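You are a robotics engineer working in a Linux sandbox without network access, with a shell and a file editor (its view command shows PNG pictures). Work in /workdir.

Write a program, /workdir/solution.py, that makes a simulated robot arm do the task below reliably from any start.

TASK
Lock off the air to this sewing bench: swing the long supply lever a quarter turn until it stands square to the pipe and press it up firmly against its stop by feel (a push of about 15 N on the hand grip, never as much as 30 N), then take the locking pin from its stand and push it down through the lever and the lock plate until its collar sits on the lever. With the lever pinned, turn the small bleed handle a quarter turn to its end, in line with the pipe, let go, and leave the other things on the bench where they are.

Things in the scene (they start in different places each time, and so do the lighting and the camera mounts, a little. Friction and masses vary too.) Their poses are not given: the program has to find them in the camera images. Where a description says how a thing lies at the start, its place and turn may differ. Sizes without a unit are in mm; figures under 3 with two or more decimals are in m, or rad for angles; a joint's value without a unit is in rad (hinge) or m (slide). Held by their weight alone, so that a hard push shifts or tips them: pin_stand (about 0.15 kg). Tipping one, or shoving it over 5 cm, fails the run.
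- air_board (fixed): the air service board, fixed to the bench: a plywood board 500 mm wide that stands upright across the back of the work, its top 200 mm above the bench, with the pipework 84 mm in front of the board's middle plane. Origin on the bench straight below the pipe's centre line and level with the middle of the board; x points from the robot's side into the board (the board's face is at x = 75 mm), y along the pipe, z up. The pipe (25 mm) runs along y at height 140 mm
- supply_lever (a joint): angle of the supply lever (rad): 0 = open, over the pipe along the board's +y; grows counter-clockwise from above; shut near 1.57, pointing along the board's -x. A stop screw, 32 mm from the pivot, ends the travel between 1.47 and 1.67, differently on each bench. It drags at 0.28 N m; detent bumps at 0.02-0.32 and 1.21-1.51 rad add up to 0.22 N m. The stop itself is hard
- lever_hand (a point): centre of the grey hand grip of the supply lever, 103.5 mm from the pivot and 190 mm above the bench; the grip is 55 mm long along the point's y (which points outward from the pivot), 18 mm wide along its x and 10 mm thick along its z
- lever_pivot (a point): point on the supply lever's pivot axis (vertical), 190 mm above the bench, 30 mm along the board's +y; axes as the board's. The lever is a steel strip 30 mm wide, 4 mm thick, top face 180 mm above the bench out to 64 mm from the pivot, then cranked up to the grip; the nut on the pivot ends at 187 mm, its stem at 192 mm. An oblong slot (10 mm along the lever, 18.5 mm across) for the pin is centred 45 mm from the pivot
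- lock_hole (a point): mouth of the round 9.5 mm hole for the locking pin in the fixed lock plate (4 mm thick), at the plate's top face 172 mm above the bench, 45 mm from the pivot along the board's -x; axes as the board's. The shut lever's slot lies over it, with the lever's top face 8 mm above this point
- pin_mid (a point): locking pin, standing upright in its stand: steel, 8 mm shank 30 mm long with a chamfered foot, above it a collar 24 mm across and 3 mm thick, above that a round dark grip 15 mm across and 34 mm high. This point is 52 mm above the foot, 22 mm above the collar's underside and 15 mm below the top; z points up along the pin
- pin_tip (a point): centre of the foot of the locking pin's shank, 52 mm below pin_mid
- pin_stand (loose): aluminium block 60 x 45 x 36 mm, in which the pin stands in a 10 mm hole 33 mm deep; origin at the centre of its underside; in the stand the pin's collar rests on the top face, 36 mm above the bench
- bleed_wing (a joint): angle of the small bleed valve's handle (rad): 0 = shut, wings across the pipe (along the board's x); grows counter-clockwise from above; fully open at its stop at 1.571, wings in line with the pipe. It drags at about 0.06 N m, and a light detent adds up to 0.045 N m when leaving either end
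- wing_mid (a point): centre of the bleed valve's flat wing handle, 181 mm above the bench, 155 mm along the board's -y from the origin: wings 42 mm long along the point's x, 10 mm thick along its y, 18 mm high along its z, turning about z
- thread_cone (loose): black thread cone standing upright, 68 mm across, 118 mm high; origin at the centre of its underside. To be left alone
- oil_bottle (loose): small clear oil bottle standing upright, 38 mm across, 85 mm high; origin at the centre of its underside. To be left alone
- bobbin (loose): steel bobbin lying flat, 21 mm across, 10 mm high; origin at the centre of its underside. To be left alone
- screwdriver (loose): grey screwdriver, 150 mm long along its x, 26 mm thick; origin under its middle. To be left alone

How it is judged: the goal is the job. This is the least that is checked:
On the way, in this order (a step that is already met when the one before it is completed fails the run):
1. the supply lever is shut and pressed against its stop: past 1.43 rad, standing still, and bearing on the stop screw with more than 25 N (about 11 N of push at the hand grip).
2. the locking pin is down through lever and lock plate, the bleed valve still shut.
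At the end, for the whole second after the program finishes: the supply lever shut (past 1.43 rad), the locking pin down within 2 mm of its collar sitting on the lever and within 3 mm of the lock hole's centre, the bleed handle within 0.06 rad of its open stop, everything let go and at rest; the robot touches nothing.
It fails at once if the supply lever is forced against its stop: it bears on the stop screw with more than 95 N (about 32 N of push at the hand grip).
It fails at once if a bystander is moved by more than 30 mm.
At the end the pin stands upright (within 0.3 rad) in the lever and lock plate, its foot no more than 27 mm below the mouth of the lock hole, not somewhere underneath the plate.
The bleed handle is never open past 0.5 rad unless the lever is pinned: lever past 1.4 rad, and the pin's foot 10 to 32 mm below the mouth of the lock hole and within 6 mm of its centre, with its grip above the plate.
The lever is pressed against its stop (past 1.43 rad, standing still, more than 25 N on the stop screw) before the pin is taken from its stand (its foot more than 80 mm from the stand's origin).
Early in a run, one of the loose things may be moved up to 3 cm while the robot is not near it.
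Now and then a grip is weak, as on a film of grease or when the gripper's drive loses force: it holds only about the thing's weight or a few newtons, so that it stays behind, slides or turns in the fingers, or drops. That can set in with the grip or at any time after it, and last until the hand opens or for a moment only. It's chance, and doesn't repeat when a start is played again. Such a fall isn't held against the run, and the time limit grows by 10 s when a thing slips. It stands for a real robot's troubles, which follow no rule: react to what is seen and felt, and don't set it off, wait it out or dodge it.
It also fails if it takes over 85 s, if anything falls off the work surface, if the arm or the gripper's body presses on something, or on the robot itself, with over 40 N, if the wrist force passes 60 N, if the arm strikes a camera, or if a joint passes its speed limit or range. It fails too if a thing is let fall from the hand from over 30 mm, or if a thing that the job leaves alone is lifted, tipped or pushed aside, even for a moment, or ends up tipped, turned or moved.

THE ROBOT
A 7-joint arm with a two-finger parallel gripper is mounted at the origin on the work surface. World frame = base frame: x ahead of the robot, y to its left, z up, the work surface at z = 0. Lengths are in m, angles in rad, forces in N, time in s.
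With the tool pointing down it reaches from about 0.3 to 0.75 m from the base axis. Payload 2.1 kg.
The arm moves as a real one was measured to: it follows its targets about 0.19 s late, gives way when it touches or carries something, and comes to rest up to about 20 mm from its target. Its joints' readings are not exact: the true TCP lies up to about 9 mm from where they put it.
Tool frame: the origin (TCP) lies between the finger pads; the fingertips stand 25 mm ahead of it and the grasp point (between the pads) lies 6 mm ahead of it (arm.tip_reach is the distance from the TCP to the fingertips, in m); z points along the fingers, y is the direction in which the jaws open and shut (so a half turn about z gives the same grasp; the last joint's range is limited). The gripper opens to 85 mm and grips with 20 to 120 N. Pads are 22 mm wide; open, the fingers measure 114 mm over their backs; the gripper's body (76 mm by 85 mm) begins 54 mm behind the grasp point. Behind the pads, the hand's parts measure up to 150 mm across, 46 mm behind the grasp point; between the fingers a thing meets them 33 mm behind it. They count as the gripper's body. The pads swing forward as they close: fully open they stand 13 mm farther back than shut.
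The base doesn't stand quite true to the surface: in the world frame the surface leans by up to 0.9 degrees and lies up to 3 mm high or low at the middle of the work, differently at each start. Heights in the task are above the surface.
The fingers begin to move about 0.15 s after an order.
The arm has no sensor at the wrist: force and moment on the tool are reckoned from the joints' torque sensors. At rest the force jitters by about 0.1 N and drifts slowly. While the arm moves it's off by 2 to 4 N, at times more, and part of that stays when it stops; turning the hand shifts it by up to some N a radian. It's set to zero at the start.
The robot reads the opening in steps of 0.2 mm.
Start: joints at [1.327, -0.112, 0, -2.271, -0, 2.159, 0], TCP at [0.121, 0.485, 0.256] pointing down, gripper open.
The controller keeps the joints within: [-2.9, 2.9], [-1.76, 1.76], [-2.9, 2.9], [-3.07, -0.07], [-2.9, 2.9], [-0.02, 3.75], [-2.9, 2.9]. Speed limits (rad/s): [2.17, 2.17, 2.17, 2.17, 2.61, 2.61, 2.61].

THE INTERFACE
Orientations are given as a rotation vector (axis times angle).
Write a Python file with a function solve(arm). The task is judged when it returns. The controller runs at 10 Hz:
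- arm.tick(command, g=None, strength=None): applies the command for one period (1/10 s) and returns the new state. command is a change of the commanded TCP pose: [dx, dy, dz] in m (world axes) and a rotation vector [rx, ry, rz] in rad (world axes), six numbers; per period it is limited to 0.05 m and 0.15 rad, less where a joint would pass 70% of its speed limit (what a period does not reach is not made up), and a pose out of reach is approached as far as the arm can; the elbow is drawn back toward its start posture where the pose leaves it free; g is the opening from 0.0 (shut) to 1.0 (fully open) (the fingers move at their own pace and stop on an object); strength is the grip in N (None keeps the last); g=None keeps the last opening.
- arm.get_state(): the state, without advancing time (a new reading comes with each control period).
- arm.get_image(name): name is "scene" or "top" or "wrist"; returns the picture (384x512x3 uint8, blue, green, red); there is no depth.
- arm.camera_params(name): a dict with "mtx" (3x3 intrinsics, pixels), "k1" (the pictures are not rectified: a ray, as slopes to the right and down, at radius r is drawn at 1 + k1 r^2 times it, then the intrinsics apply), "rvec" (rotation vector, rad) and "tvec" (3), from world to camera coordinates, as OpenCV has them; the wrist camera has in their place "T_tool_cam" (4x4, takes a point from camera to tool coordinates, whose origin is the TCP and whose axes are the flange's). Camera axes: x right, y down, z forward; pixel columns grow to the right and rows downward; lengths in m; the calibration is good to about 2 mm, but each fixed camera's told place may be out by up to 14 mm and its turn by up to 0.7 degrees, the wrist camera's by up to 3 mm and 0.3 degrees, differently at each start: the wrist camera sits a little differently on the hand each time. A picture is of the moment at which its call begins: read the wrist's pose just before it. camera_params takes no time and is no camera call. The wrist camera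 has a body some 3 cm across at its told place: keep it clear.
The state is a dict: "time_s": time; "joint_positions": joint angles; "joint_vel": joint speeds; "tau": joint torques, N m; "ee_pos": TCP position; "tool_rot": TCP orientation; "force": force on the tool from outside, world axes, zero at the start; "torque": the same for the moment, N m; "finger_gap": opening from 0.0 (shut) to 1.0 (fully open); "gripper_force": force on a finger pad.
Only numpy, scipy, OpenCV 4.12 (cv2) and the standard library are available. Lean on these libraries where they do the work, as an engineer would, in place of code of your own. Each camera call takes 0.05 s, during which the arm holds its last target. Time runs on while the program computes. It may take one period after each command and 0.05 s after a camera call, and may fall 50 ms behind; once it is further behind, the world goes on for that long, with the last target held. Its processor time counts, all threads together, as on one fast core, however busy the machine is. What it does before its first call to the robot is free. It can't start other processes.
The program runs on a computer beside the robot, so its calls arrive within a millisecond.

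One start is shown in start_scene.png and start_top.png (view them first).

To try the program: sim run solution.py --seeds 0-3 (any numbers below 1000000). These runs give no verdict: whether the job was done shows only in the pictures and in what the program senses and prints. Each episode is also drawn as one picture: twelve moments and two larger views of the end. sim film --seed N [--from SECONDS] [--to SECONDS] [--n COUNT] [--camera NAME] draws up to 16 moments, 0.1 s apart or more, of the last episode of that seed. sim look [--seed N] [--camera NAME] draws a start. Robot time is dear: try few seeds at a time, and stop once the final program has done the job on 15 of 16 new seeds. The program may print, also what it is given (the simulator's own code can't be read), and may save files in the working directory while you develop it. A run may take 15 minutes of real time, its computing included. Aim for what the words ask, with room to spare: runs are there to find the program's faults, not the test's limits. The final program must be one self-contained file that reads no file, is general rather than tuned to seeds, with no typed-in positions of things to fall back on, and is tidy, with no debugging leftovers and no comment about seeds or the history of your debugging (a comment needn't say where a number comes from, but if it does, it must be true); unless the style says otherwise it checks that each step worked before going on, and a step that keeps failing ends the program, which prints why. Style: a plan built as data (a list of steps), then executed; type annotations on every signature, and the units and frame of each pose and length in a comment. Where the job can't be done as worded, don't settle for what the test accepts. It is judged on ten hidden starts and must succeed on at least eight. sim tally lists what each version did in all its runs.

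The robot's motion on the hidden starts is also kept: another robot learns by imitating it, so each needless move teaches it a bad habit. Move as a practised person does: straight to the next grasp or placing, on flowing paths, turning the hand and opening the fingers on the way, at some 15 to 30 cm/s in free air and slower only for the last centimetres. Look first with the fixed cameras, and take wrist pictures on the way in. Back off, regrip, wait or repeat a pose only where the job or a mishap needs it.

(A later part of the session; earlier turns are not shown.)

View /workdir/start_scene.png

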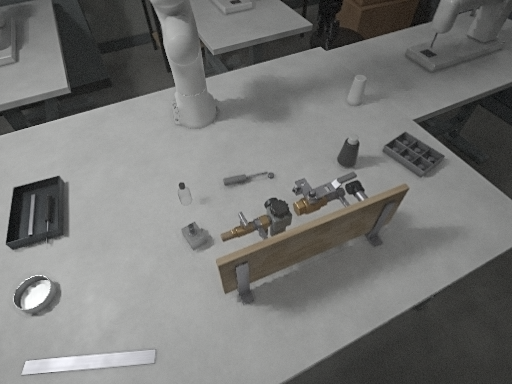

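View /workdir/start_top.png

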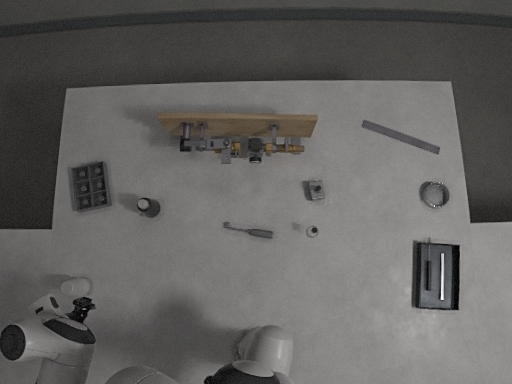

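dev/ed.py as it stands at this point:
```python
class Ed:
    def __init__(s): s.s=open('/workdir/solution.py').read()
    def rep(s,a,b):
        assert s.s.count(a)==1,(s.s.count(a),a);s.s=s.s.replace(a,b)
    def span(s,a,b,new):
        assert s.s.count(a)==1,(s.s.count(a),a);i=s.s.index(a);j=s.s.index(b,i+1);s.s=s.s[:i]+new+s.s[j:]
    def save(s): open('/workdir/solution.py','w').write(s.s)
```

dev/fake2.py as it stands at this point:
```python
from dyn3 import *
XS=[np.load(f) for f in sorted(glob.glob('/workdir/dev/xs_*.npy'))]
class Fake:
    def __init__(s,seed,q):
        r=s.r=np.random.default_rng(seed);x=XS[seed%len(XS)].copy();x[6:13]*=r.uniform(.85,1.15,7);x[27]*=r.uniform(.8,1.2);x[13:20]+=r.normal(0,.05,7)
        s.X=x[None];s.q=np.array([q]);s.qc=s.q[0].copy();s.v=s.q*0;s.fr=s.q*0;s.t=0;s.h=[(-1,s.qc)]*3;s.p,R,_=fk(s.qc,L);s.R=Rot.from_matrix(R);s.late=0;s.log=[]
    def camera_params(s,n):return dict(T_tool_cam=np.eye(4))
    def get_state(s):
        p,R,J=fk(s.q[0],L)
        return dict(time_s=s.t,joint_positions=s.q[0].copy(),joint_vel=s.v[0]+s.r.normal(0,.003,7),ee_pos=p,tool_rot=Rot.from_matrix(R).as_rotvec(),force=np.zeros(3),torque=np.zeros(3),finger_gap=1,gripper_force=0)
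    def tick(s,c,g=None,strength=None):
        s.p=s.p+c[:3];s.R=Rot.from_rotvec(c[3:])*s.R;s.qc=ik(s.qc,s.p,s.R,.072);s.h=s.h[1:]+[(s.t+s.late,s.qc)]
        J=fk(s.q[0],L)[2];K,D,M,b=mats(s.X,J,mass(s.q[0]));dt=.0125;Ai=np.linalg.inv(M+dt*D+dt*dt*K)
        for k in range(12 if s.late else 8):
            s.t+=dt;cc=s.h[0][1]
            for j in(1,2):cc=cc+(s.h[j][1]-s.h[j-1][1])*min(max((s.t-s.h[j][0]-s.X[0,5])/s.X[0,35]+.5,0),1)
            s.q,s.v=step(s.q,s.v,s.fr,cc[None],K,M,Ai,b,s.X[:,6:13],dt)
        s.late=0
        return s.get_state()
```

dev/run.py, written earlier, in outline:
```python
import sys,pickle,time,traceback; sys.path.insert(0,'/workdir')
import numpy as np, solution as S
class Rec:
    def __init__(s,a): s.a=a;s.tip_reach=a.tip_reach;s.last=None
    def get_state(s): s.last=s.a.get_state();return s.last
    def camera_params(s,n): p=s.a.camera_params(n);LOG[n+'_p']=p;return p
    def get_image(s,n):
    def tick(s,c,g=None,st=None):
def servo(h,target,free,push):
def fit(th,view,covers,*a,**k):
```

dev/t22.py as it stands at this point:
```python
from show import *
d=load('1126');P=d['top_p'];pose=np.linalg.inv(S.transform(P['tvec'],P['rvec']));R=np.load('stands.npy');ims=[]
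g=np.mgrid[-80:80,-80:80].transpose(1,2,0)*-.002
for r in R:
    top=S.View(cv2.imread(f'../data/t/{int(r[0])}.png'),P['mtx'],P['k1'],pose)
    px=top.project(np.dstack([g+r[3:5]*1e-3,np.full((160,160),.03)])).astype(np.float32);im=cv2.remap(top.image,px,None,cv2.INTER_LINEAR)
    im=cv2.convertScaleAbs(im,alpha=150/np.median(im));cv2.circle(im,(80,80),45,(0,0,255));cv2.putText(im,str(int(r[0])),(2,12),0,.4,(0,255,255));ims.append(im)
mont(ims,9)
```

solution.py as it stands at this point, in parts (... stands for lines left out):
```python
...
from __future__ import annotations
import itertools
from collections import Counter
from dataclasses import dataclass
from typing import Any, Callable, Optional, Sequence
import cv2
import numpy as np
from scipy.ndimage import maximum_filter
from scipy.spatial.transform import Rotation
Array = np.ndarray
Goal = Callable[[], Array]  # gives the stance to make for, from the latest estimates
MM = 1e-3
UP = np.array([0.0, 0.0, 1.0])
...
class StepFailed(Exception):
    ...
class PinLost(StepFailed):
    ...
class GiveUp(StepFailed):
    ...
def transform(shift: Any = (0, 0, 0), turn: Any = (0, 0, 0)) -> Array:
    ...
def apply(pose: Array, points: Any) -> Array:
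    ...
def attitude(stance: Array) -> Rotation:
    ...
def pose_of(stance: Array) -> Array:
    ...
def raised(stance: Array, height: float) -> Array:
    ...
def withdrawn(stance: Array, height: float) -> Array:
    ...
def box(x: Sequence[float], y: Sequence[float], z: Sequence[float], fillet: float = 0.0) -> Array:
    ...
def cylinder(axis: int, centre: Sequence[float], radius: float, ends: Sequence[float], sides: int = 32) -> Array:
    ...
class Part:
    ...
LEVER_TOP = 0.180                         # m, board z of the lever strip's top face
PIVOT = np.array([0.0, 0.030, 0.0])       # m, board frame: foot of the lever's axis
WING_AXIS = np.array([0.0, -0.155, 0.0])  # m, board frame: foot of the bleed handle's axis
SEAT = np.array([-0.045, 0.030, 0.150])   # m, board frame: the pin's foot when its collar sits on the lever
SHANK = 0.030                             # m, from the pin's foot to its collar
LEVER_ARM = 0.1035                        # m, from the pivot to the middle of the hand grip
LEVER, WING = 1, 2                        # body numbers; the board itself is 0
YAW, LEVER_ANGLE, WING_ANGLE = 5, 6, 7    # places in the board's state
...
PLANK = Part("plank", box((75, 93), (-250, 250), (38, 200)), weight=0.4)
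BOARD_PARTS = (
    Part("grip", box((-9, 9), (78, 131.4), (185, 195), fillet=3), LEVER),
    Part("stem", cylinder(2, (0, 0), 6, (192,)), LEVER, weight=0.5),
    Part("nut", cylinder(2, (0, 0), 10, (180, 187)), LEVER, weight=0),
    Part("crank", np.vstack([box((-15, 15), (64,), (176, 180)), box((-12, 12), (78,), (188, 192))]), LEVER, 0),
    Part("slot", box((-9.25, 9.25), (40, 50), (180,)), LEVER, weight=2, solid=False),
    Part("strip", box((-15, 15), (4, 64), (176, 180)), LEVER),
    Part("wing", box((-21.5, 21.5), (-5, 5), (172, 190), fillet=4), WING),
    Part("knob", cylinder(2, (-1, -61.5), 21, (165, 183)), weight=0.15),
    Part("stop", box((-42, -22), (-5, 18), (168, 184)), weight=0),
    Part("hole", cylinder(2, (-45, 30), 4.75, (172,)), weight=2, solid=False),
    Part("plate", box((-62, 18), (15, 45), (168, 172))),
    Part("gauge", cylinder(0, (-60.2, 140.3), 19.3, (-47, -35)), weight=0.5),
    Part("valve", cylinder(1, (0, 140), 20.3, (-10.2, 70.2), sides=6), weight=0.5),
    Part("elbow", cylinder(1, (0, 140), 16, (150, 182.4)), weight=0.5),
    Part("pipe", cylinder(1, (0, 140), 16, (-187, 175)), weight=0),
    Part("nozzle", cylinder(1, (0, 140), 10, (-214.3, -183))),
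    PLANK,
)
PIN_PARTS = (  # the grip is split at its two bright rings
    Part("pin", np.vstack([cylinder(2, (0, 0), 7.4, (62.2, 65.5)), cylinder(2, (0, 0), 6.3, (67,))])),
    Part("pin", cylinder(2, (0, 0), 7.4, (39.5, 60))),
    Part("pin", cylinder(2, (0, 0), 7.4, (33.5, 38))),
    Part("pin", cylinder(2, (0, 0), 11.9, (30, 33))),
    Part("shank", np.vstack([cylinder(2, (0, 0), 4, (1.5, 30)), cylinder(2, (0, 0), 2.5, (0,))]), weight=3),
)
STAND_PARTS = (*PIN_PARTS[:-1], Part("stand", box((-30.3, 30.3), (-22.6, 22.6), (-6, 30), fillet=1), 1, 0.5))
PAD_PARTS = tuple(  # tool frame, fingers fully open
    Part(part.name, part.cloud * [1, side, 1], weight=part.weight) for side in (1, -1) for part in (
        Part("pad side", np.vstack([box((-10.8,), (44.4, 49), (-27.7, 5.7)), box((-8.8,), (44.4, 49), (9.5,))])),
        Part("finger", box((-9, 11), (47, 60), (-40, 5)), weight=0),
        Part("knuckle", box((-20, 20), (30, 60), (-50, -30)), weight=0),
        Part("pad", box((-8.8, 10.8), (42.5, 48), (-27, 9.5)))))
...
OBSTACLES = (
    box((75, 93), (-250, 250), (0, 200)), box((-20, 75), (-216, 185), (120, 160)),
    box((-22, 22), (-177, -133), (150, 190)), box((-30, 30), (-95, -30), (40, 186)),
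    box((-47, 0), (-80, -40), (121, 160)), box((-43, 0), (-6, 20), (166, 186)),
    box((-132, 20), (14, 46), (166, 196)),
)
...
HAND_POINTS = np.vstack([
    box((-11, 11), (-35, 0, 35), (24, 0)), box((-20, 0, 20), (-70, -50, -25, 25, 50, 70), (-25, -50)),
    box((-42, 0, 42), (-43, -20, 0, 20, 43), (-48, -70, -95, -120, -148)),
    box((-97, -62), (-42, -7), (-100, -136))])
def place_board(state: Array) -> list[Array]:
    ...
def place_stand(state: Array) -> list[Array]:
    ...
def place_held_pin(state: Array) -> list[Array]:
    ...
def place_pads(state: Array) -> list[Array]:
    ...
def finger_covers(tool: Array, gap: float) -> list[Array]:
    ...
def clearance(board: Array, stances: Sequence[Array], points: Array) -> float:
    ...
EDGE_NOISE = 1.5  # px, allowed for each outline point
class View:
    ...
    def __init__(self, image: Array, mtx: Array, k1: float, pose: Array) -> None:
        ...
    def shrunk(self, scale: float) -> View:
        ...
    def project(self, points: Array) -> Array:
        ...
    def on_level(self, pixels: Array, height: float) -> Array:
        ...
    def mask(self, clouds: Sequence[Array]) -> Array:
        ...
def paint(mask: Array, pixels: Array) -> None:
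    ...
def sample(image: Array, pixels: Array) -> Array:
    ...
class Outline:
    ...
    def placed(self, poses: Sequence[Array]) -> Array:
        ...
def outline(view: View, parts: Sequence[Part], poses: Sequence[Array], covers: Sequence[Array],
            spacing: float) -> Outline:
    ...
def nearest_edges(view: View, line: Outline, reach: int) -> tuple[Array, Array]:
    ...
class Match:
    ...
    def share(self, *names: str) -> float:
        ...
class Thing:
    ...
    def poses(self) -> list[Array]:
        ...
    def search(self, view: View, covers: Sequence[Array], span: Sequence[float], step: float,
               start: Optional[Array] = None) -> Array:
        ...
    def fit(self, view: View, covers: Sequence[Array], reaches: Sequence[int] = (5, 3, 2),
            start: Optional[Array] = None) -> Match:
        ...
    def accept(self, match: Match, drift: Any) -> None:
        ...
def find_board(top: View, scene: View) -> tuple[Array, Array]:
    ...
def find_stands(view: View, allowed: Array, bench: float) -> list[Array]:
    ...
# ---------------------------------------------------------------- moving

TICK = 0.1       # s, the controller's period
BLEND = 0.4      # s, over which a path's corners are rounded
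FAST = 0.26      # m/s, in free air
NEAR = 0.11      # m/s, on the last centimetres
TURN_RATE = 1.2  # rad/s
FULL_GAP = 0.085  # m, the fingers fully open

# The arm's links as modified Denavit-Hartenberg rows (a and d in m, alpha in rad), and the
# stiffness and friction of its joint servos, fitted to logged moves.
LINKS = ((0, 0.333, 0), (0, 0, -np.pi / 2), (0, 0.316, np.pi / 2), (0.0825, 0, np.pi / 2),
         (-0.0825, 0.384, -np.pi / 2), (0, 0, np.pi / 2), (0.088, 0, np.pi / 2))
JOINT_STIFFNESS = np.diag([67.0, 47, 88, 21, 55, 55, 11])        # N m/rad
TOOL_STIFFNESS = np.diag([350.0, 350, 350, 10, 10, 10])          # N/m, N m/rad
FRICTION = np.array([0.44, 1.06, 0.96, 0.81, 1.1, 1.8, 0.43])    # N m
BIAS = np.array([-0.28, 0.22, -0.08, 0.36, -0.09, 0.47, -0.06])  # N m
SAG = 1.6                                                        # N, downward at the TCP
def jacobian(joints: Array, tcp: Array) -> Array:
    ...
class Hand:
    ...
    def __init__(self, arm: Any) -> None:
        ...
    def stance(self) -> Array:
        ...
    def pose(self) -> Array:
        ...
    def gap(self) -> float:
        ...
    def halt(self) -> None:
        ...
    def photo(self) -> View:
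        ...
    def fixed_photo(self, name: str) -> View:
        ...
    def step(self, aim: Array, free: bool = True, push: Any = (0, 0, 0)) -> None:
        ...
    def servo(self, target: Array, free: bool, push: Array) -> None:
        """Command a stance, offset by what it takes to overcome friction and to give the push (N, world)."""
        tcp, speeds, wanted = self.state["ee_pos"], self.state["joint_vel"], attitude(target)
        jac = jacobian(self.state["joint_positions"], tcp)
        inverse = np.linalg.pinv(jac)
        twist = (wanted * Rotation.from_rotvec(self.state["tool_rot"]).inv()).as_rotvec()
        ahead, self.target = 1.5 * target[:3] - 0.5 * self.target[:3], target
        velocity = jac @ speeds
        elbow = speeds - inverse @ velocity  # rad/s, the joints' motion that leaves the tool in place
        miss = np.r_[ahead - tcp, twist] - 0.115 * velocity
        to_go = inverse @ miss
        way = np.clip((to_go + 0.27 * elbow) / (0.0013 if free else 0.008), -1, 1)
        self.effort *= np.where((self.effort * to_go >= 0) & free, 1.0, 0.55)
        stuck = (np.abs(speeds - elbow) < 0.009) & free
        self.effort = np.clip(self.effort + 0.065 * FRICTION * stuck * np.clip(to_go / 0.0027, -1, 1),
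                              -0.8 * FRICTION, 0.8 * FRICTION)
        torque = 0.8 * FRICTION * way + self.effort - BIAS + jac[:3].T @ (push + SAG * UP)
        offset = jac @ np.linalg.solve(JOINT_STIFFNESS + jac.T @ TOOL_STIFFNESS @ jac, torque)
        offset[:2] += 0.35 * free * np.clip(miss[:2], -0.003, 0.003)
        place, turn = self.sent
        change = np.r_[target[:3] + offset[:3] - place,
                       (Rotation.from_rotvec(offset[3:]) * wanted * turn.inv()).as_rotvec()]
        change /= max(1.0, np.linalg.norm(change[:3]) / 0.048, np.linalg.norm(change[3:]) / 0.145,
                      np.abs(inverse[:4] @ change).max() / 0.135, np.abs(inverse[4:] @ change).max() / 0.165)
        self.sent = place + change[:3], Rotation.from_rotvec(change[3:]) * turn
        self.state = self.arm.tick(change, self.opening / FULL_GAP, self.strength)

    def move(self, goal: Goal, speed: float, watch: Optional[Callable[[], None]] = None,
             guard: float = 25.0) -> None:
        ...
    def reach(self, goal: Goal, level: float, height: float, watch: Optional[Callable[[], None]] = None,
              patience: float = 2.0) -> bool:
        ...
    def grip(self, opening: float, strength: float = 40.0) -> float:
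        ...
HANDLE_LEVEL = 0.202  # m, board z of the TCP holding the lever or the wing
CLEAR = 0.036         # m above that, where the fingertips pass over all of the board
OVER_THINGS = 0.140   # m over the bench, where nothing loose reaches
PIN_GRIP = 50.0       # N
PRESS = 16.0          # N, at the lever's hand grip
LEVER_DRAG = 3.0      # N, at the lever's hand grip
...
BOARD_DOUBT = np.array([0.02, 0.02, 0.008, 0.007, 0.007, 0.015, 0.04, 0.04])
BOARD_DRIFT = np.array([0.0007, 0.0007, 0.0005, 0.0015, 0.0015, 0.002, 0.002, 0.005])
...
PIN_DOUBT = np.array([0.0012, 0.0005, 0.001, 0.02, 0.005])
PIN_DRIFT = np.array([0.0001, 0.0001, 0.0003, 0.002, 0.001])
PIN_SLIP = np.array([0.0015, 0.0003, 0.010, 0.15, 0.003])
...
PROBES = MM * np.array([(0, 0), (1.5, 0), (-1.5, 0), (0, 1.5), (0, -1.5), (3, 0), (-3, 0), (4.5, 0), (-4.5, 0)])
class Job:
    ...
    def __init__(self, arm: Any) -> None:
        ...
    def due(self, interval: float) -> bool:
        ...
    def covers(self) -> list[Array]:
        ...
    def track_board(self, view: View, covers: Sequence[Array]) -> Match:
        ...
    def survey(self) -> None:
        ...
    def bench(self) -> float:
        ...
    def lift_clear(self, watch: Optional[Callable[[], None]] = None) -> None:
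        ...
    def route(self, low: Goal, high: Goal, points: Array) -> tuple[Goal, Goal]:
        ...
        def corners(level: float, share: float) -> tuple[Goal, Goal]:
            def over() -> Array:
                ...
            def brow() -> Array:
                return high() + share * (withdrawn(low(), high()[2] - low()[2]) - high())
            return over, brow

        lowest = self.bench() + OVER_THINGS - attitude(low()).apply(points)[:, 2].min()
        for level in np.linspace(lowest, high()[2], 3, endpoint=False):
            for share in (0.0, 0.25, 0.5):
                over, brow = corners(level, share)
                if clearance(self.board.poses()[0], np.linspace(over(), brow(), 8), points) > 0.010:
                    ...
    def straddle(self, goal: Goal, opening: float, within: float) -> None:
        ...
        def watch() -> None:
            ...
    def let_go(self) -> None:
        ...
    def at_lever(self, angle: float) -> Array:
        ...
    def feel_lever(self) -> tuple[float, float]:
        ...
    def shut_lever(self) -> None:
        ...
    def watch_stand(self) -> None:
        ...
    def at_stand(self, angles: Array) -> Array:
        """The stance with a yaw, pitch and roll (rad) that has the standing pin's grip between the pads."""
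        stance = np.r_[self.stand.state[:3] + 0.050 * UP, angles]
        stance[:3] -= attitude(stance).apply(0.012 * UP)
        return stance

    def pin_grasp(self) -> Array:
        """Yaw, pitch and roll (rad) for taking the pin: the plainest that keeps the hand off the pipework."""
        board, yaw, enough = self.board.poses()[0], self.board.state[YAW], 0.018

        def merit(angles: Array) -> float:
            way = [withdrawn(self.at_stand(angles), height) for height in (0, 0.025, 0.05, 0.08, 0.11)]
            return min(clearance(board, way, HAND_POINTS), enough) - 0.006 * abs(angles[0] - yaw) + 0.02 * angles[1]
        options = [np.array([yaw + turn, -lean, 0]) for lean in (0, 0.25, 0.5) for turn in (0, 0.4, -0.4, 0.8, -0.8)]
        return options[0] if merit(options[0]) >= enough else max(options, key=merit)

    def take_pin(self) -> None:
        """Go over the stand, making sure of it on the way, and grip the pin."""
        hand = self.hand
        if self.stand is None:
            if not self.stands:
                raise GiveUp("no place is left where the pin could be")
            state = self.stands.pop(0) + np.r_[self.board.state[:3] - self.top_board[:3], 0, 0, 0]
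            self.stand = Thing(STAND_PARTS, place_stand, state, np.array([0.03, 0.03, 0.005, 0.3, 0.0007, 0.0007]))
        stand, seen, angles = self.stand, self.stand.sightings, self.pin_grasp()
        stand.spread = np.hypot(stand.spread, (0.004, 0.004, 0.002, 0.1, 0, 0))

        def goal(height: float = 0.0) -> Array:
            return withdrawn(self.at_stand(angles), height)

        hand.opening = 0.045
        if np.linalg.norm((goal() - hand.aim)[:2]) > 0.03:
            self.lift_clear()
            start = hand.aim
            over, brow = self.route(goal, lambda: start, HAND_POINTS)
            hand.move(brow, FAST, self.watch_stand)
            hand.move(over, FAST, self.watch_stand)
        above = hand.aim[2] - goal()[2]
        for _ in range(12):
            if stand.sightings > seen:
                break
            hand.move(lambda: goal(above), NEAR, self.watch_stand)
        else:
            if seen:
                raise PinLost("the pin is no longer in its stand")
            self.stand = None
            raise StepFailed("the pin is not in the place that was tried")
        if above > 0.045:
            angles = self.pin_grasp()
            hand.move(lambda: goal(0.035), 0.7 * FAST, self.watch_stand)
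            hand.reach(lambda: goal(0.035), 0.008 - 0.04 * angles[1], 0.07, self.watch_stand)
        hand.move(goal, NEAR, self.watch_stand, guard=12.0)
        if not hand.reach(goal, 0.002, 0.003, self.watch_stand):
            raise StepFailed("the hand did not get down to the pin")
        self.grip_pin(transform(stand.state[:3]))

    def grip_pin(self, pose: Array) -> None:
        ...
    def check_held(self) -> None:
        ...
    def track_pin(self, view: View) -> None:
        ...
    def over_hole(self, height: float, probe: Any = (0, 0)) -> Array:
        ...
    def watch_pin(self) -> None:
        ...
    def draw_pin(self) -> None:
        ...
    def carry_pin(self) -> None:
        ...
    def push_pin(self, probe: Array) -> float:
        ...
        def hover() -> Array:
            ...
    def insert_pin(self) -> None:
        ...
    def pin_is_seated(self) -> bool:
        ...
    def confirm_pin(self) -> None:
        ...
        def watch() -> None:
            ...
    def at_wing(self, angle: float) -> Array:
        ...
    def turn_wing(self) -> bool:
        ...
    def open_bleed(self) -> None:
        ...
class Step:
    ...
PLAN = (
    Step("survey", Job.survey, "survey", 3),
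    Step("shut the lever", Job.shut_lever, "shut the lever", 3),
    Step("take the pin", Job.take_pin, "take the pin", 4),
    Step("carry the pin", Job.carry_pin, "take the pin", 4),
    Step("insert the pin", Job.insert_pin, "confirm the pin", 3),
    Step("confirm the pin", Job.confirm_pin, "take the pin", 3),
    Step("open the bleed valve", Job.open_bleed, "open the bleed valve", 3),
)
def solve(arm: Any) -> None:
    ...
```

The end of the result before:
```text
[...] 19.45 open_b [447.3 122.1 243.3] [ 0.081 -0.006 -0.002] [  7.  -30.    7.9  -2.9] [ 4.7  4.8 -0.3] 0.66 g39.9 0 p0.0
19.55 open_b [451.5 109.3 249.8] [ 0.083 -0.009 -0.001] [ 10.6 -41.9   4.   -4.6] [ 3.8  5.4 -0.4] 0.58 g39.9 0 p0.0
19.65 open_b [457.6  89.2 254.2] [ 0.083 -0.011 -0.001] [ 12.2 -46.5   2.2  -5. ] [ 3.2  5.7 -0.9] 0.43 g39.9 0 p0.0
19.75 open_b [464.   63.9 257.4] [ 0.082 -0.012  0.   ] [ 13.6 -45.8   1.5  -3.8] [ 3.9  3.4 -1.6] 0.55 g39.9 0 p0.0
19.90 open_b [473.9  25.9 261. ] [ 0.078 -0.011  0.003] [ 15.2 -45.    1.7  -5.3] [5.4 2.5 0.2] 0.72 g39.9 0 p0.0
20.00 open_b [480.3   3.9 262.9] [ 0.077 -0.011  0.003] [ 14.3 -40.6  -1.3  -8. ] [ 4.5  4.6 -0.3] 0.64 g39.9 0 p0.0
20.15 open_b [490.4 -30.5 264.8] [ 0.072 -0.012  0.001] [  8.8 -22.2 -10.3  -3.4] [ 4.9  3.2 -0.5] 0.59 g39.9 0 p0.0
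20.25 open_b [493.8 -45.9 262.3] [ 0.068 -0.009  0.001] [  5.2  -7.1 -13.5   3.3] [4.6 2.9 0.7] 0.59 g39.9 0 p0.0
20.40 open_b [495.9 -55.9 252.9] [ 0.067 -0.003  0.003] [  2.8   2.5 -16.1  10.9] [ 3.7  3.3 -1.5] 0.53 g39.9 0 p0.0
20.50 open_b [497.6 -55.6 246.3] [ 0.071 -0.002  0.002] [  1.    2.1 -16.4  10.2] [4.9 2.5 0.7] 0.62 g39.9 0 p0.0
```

```bash
cd /workdir/dev; python3 - <<'E'
from ed import Ed
e=Ed()
e.rep('''        stance[:3] -= attitude(stance).apply(0.012 * UP)
''','''        stance[:3] -= attitude(stance).apply([-0.025 * angles[1], 0, 0.012])  # a leaning hand also stands back
''')
e.rep('''        """Yaw, pitch and roll (rad) for taking the pin: the plainest that keeps the hand off the pipework."""''','''        """Yaw, pitch and roll (rad) for taking the pin: the plainest that keeps the hand off the pipework.

        The lean is kept small, as more of it would bring the wrist into line with the forearm.
        """''')
e.rep("for lean in (0, 0.25, 0.5) for turn in (0, 0.4, -0.4, 0.8, -0.8)]","for lean in (0, 0.1, 0.2) for turn in (0, 0.3, -0.3, 0.6, -0.6)]")
e.rep("- 0.006 * abs(angles[0] - yaw) + 0.02 * angles[1]","- 0.008 * abs(angles[0] - yaw) + 0.03 * angles[1]")
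e.rep('''        stand, seen, angles = self.stand, self.stand.sightings, self.pin_grasp()
''','''        stand, seen = self.stand, self.stand.sightings
        angles = hand.aim[3:] if hand.aim[2] < stand.state[2] + OVER_THINGS else self.pin_grasp()
''')
e.rep("if above > 0.045:","if above > 0.08:")
e.rep("0.008 - 0.04 * angles[1], 0.07","0.008, 0.07")
e.span("        place, turn = self.sent","        self.sent = place","""        place, turn = self.sent
        change = np.r_[target[:3] + offset[:3] - place,
                       (Rotation.from_rotvec(offset[3:]) * wanted * turn.inv()).as_rotvec()]
        # The controller drops what passes its limits, so keep within them where its own target stands.
        joints = self.state["joint_positions"] + inverse @ np.r_[place - tcp, (turn * actual.inv()).as_rotvec()]
        strides = np.abs(np.linalg.pinv(jacobian(joints, place)) @ change) / JOINT_STRIDES
        change /= max(1.0, np.linalg.norm(change[:3]) / 0.048, np.linalg.norm(change[3:]) / 0.145, strides.max())
""")
e.rep('''        twist = (wanted * Rotation.from_rotvec(self.state["tool_rot"]).inv()).as_rotvec()
''','''        actual = Rotation.from_rotvec(self.state["tool_rot"])
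        twist = (wanted * actual.inv()).as_rotvec()
''')
e.rep("FULL_GAP = 0.085  # m, the fingers fully open\n","FULL_GAP = 0.085  # m, the fingers fully open\nJOINT_STRIDES = 0.6 * TICK * np.array([2.17, 2.17, 2.17, 2.17, 2.61, 2.61, 2.61])  # rad, at most in a period\n")
e.save()
E
cat > kin.py <<'E'
import sys;sys.path.insert(0,'/workdir')
from fake2 import *
import solution as S
from solution import *
LIM=np.array([[-2.9,2.9],[-1.76,1.76],[-2.9,2.9],[-3.07,-.07],[-2.9,2.9],[-.02,3.75],[-2.9,2.9]]);VL=.07*np.array([2.17]*4+[2.61]*3)
class F(Fake):
    g=1;rec=None
    def get_state(s):return {**super().get_state(),'finger_gap':max(s.g,13.5/85),'gripper_force':50}
    def get_image(s,n):s.late=.05;return np.zeros((4,4,3),np.uint8)
    def camera_params(s,n):return dict(T_tool_cam=np.eye(4),mtx=np.eye(3),k1=0)
    def tick(s,c,g=None,st=None):
        s.g+=np.clip(g-s.g,-.17,.17);q0=s.qc.copy();o=super().tick(c)
        s.log.append([s.t,(abs(s.qc-q0)/VL).max(),np.linalg.svd(fk(s.qc,L)[2])[1][-1],np.minimum(s.qc-LIM[:,0],LIM[:,1]-s.qc).min(),*s.q[0]]);s.rec.append(o);return o
class J(Job):
    def track_board(s,*a):s.board.sightings+=1
    def track_pin(s,v):pass
    def watch_stand(s):
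        if np.linalg.norm(s.stand.state[:2]-s.hand.state['ee_pos'][:2])<.12 and s.due(.25):s.hand.photo();s.stand.sightings+=1
def setup(r,cls=J):
    f=F(int(r[0]),Q0.copy());f.rec=[];j=cls(f);b=np.r_[r[6:8]*1e-3,.183,0,0,r[5]*1e-3,0.02,0];j.board=Thing(BOARD_PARTS,place_board,b.copy(),b*0);j.top_board=b;j.stands=[np.r_[r[3:5]*1e-3,.009,0,0,0]];return f,j
def one(r):
    f,j=setup(r);h=j.hand;T=[]
    try:
        j.straddle(lambda:j.at_lever(.02),.05,.005);T.append(f.t)
        for a in np.r_[np.arange(.1,1.57,.12),[1.57]*5]:h.step(j.at_lever(a),False)
        t=f.t;j.take_pin();T.append(f.t-t);ang=h.aim[3:5]-[r[5]*1e-3,0];t=f.t;j.carry_pin();T.append(f.t-t);t=f.t
        h.reach(lambda:j.over_hole(.034),.0007,.003,j.watch_pin,2.5);T.append(f.t-t);h.move(lambda:j.over_hole(0),.04);t=f.t
        j.straddle(lambda:j.at_wing(0),.04,.003);T.append(f.t-t);h.move(lambda:j.at_wing(1.7),.1)
    except StepFailed as e:return '%d FAIL %s'%(r[0],e)
    l=np.array(f.log);c=min(clearance(j.board.poses()[0],[np.r_[o['ee_pos'],(Rot.from_rotvec(o['tool_rot'])*Rot.from_rotvec([np.pi,0,0])).as_euler('ZYX')]],HAND_POINTS) for o in f.rec if T[0]+2.6<o['time_s']<T[0]+1.8+T[1]+T[2]-1.2)
    return '%d stride %.2f sv %.3f lim %.2f clear %.0f'%(r[0],l[:,1].max(),l[:,2].min(),l[:,3].min(),c*1e3)+f' {np.round(T,1)} {ang.round(2)}'
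if __name__=='__main__':
    import multiprocessing as mp
    R=np.load('stands.npy');R[29,3:8]=471,-174,-90,548,-107;R[29,5]=-90
    X=R[[46,46,46]].copy();X[:,0]=100,101,102;X[:,[3,6]]+=np.array([[-90],[-45],[120]])
    for o in mp.get_context('fork').Pool(4).map(one,np.vstack([R,X])):print(o)
E
OMP_NUM_THREADS=1 python3 kin.py
```

```text
0 stride 0.74 sv 0.142 lim 0.75 clear 17 [3.8 2.8 2.2 0.8 1.9] [0. 0.]
1 stride 0.79 sv 0.152 lim 0.67 clear 19 [3.5 3.5 2.6 0.5 1.9] [0. 0.]
2 stride 0.76 sv 0.166 lim 0.65 clear 20 [3.7 3.2 2.5 0.7 1.9] [0. 0.]
3 stride 0.76 sv 0.141 lim 0.62 clear 18 [3.7 3.5 2.9 0.7 1.9] [0. 0.]
4 stride 0.74 sv 0.140 lim 0.72 clear 12 [3.9 2.8 2.3 0.7 1.9] [0. 0.]
5 stride 0.75 sv 0.166 lim 0.61 clear 16 [3.6 2.7 2.1 0.7 1.9] [0. 0.]
6 stride 0.74 sv 0.172 lim 0.52 clear 12 [3.7 3.8 3.1 0.6 2. ] [0. 0.]
7 stride 0.72 sv 0.165 lim 0.47 clear 10 [3.8 4.4 3.4 1.1 2. ] [0. 0.]
8 stride 0.77 sv 0.164 lim 0.50 clear 13 [3.4 3.8 3.2 0.5 1.9] [0. 0.]
9 stride 0.74 sv 0.160 lim 0.46 clear 13 [3.5 4.4 3.5 1.1 2. ] [0. 0.]
10 stride 0.75 sv 0.168 lim 0.61 clear 18 [3.8 3.5 2.9 1.2 1.9] [0. 0.]
11 stride 0.75 sv 0.123 lim 0.67 clear 18 [4.  3.8 3.3 1.1 1.9] [0. 0.]
12 stride 0.70 sv 0.141 lim 0.34 clear 12 [3.6 4.5 3.7 1.  2. ] [0. 0.]
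13 stride 0.75 sv 0.118 lim 0.71 clear 18 [3.9 3.3 2.9 0.6 1.9] [0. 0.]
14 stride 0.76 sv 0.170 lim 0.55 clear 12 [3.5 3.8 3.1 0.6 2. ] [0. 0.]
15 stride 0.75 sv 0.173 lim 0.58 clear 18 [3.8 3.4 2.8 0.6 1.9] [0. 0.]
16 stride 0.90 sv 0.103 lim 0.75 clear 14 [3.8 4.2 3.5 1.6 2. ] [0. 0.]
17 stride 0.77 sv 0.155 lim 0.62 clear 18 [3.9 3.3 2.6 1.  1.9] [0. 0.]
18 stride 0.73 sv 0.115 lim 0.76 clear 17 [3.8 3.  2.5 0.6 2. ] [0. 0.]
19 stride 0.74 sv 0.149 lim 0.68 clear 4 [3.8 3.9 3.2 0.7 1.9] [0. 0.]
20 stride 0.77 sv 0.134 lim 0.65 clear 14 [3.9 3.8 3.1 0.3 2. ] [0. 0.]
21 stride 0.73 sv 0.175 lim 0.44 clear 19 [3.6 3.8 3.1 0.7 2. ] [0. 0.]
22 stride 0.77 sv 0.142 lim 0.66 clear 18 [3.8 3.6 3.  1.  1.9] [0. 0.]
23 stride 0.75 sv 0.165 lim 0.53 clear 5 [3.8 3.8 3.1 0.5 1.9] [0. 0.]
24 stride 0.77 sv 0.127 lim 0.64 clear 18 [4.  3.1 2.5 0.6 1.9] [0. 0.]
25 stride 0.72 sv 0.173 lim 0.42 clear 16 [3.7 3.8 2.9 0.7 2. ] [0.3 0. ]
26 stride 0.75 sv 0.170 lim 0.44 clear 21 [3.6 3.6 2.9 0.5 1.9] [0. 0.]
27 stride 0.75 sv 0.189 lim 0.47 clear 20 [3.7 3.6 2.9 0.7 1.9] [0. 0.]
28 stride 0.75 sv 0.140 lim 0.63 clear 16 [3.9 3.1 2.5 1.1 1.9] [0. 0.]
29 stride 0.84 sv 0.104 lim 0.47 clear -3 [3.7 2.9 1.9 0.9 1.9] [ 0.  -0.2]
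30 stride 0.75 sv 0.153 lim 0.34 clear 18 [3.6 3.1 2.4 0.7 1.9] [0. 0.]
31 stride 0.77 sv 0.142 lim 0.61 clear 18 [3.6 3.6 3.1 0.3 1.9] [0. 0.]
32 stride 0.97 sv 0.085 lim 0.73 clear 20 [4.  3.2 2.6 0.7 1.9] [0. 0.]
33 stride 0.77 sv 0.112 lim 0.61 clear 15 [3.8 3.  2.3 0.9 1.9] [0. 0.]
34 stride 0.87 sv 0.187 lim 0.50 clear 16 [3.5 3.3 2.3 1.1 1.9] [-0.3 -0.2]
35 stride 0.86 sv 0.153 lim 0.73 clear 18 [3.5 3.2 2.2 1.  2. ] [-0.6 -0.1]
36 stride 0.75 sv 0.117 lim 0.78 clear 13 [3.6 4.2 3.6 0.7 2. ] [0. 0.]
37 stride 0.87 sv 0.187 lim 0.36 clear 16 [3.5 3.3 2.3 0.7 1.9] [-0.3 -0.2]
38 stride 0.76 sv 0.147 lim 0.55 clear 12 [3.6 2.7 2.3 0.6 1.9] [0. 0.]
39 stride 0.75 sv 0.144 lim 0.56 clear 12 [3.6 3.9 3.  1.2 1.9] [0. 0.]
40 stride 0.74 sv 0.169 lim 0.49 clear 18 [3.8 3.6 2.9 1.5 1.9] [0. 0.]
41 stride 0.78 sv 0.135 lim 0.69 clear 13 [3.7 3.9 3.  0.7 1.9] [0. 0.]
42 stride 0.76 sv 0.183 lim 0.47 clear 18 [3.5 3.3 2.4 0.7 1.9] [0. 0.]
43 stride 0.76 sv 0.146 lim 0.42 clear 16 [3.6 3.2 2.6 0.6 2. ] [0. 0.]
44 stride 0.87 sv 0.144 lim 0.55 clear 21 [3.7 3.9 3.  0.6 2. ] [0. 0.]
45 stride 0.79 sv 0.159 lim 0.55 clear 19 [3.7 3.8 3.  0.6 1.9] [0. 0.]
46 stride 0.82 sv 0.133 lim 0.56 clear 1 [3.6 3.1 2.2 0.7 2. ] [ 0.  -0.2]
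47 stride 0.77 sv 0.122 lim 0.72 clear -0 [3.8 3.2 2.4 0.7 2. ] [ 0.  -0.2]
48 stride 0.96 sv 0.085 lim 0.74 clear 12 [3.8 4.1 3.4 0.7 1.9] [0. 0.]
49 stride 0.76 sv 0.152 lim 0.48 clear 12 [3.6 4.2 3.4 0.7 1.9] [0. 0.]
50 stride 0.76 sv 0.179 lim 0.38 clear 20 [3.5 3.7 3.  0.5 1.9] [0. 0.]
51 stride 0.77 sv 0.179 lim 0.47 clear 19 [3.7 3.8 3.1 0.6 1.9] [0. 0.]
52 stride 0.76 sv 0.155 lim 0.56 clear 17 [3.7 3.  2.6 0.9 1.9] [0. 0.]
53 stride 0.78 sv 0.118 lim 0.75 clear 20 [3.5 3.6 2.6 0.9 1.9] [0. 0.]
54 stride 0.77 sv 0.157 lim 0.39 clear 20 [3.6 3.6 2.9 0.3 2. ] [0. 0.]
55 stride 0.76 sv 0.134 lim 0.66 clear 17 [3.8 3.3 2.6 0.9 1.9] [0. 0.]
56 stride 0.77 sv 0.151 lim 0.70 clear 20 [3.6 3.6 3.  0.4 1.9] [0. 0.]
57 stride 0.77 sv 0.149 lim 0.64 clear 18 [3.9 3.1 2.5 0.5 1.9] [0. 0.]
58 stride 0.88 sv 0.101 lim 0.43 clear 12 [3.9 3.9 3.2 0.7 1.9] [0. 0.]
59 stride 0.74 sv 0.156 lim 0.43 clear 11 [3.6 3.9 3.2 0.8 2. ] [0. 0.]
60 stride 0.75 sv 0.188 lim 0.37 clear 19 [3.5 3.3 2.4 0.5 1.9] [0. 0.]
61 stride 0.76 sv 0.159 lim 0.40 clear 17 [3.6 3.4 2.6 0.9 1.9] [0. 0.]
62 stride 0.77 sv 0.147 lim 0.65 clear 14 [3.8 4.  3.3 1.  1.9] [0. 0.]
63 stride 0.74 sv 0.176 lim 0.53 clear 15 [3.5 3.  2.1 0.7 2. ] [ 0.  -0.2]
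64 stride 0.75 sv 0.148 lim 0.73 clear 13 [3.7 3.8 3.1 1.9 1.9] [0. 0.]
65 stride 0.77 sv 0.156 lim 0.62 clear 18 [3.9 3.7 3.1 1.  1.9] [0. 0.]
66 stride 0.92 sv 0.099 lim 0.76 clear 18 [3.7 2.9 2.3 0.6 2. ] [0. 0.]
67 stride 0.73 sv 0.187 lim 0.33 clear 21 [3.7 3.5 2.7 0.6 1.9] [0. 0.]
68 stride 0.76 sv 0.165 lim 0.67 clear 18 [3.7 3.4 2.5 0.7 1.9] [0.3 0. ]
69 stride 0.76 sv 0.158 lim 0.72 clear 15 [3.6 3.  2.2 0.8 1.9] [0. 0.]
70 stride 0.95 sv 0.110 lim 0.65 clear 19 [3.8 3.1 2.5 0.8 1.9] [0. 0.]
71 stride 0.77 sv 0.140 lim 0.71 clear 19 [3.7 3.2 2.6 0.7 1.9] [0. 0.]
100 stride 0.80 sv 0.057 lim 0.29 clear -0 [3.6 3.2 2.2 0.8 2. ] [ 0.  -0.2]
101 stride 0.77 sv 0.090 lim 0.41 clear -0 [3.6 3.2 2.2 0.8 1.9] [ 0.  -0.2]
102 stride 0.94 sv 0.120 lim 0.70 clear 3 [3.8 3.  2.2 0.6 2. ] [ 0.  -0.2]
```

```bash
cd /workdir/dev; python3 - <<'E'
from ed import Ed
e=Ed()
e.rep("points) > 0.010:","points) > 0.016:")
e.save()
E
cat > drop0.py <<'E'
import sys; sys.path.insert(0,'/workdir/dev')
import run as W
from run import S,np
class Done(Exception):pass
def check(j):
    h=j.hand
    if h.stance()[2]>.20:
        h.halt();h.opening=.04;a=h.aim
        for i in range(6):h.step(a);h.photo();h.fixed_photo('top')
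        g=np.r_[.3,-np.sign(a[1])*.15,.33,0,0,0];h.move(lambda:g,.3)
        for i in range(12):
            h.fixed_photo('top')
            for k in range(5):h.step(g)
        h.fixed_photo('scene')
        raise S.GiveUp('drop trial')
S.Job.check_held=check
solve=W.solve
E
cd ..; sim run dev/run.py --seeds 46,29; sim run dev/drop0.py --seeds 48
```

```text
seed 46: ran (22.95 s)
  peaks (forces smoothed over 0.04 s; joint_speed as a share of its limit): {'wrist_N': 16.62, 'joint_speed': 0.53}
  printed:
    lever pressed against its stop at 1.66 rad with 16 N
    take the pin: the pin is not in the place that was tried
    take the pin: the pin is not in the place that was tried
    take the pin: the pin is not in the place that was tried
    take the pin: the pin is not in the place that was tried
    giving up at the step 'take the pin'
    /workdir/data/r_22263478.pkl
seed 29: stopped at 62.95 s: the program stopped with an error, or used up its computing time (62.95 s)
  peaks (forces smoothed over 0.04 s; joint_speed as a share of its limit): {'wrist_N': 15.94, 'joint_speed': 0.53}
  printed:
    Traceback (most recent call last):
      File "/workdir/dev/run.py", line 26, in solve
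        f=f'/workdir/data/r_{int(time.time()*100)%10**8:08d}.pkl';pickle.dump(LOG,open(f,'wb'));print(f)
                                                                  ~~~~~~~~~~~^^^^^^^^^^^^^^^^^^
    OSError: [Errno 27] File too large
    lever pressed against its stop at 1.67 rad with 16 N
    the pin's foot caught 37 mm above its seat
    the pin's foot caught 38 mm above its seat
    the pin's foot caught 38 mm above its seat
    the pin's foot caught 38 mm above its seat
    the pin's foot caught 38 mm above its seat
    the pin's foot caught 38 mm above its seat
    pin seated
    bleed handle at 1.58 rad, its stop felt
seed 29 drawn, picture: /workdir/pics/film_16_29.png
seed 46 drawn, picture: /workdir/pics/film_16_46.png
2 run
seed 48: ran (23.9 s)
  peaks (forces smoothed over 0.04 s; joint_speed as a share of its limit): {'wrist_N': 16.22, 'joint_speed': 0.51}
  printed:
    lever pressed against its stop at 1.51 rad with 16 N
    carry the pin: drop trial
    giving up at the step 'carry the pin'
    /workdir/data/r_22271427.pkl
seed 48 drawn, picture: /workdir/pics/film_17_48.png
1 run
```

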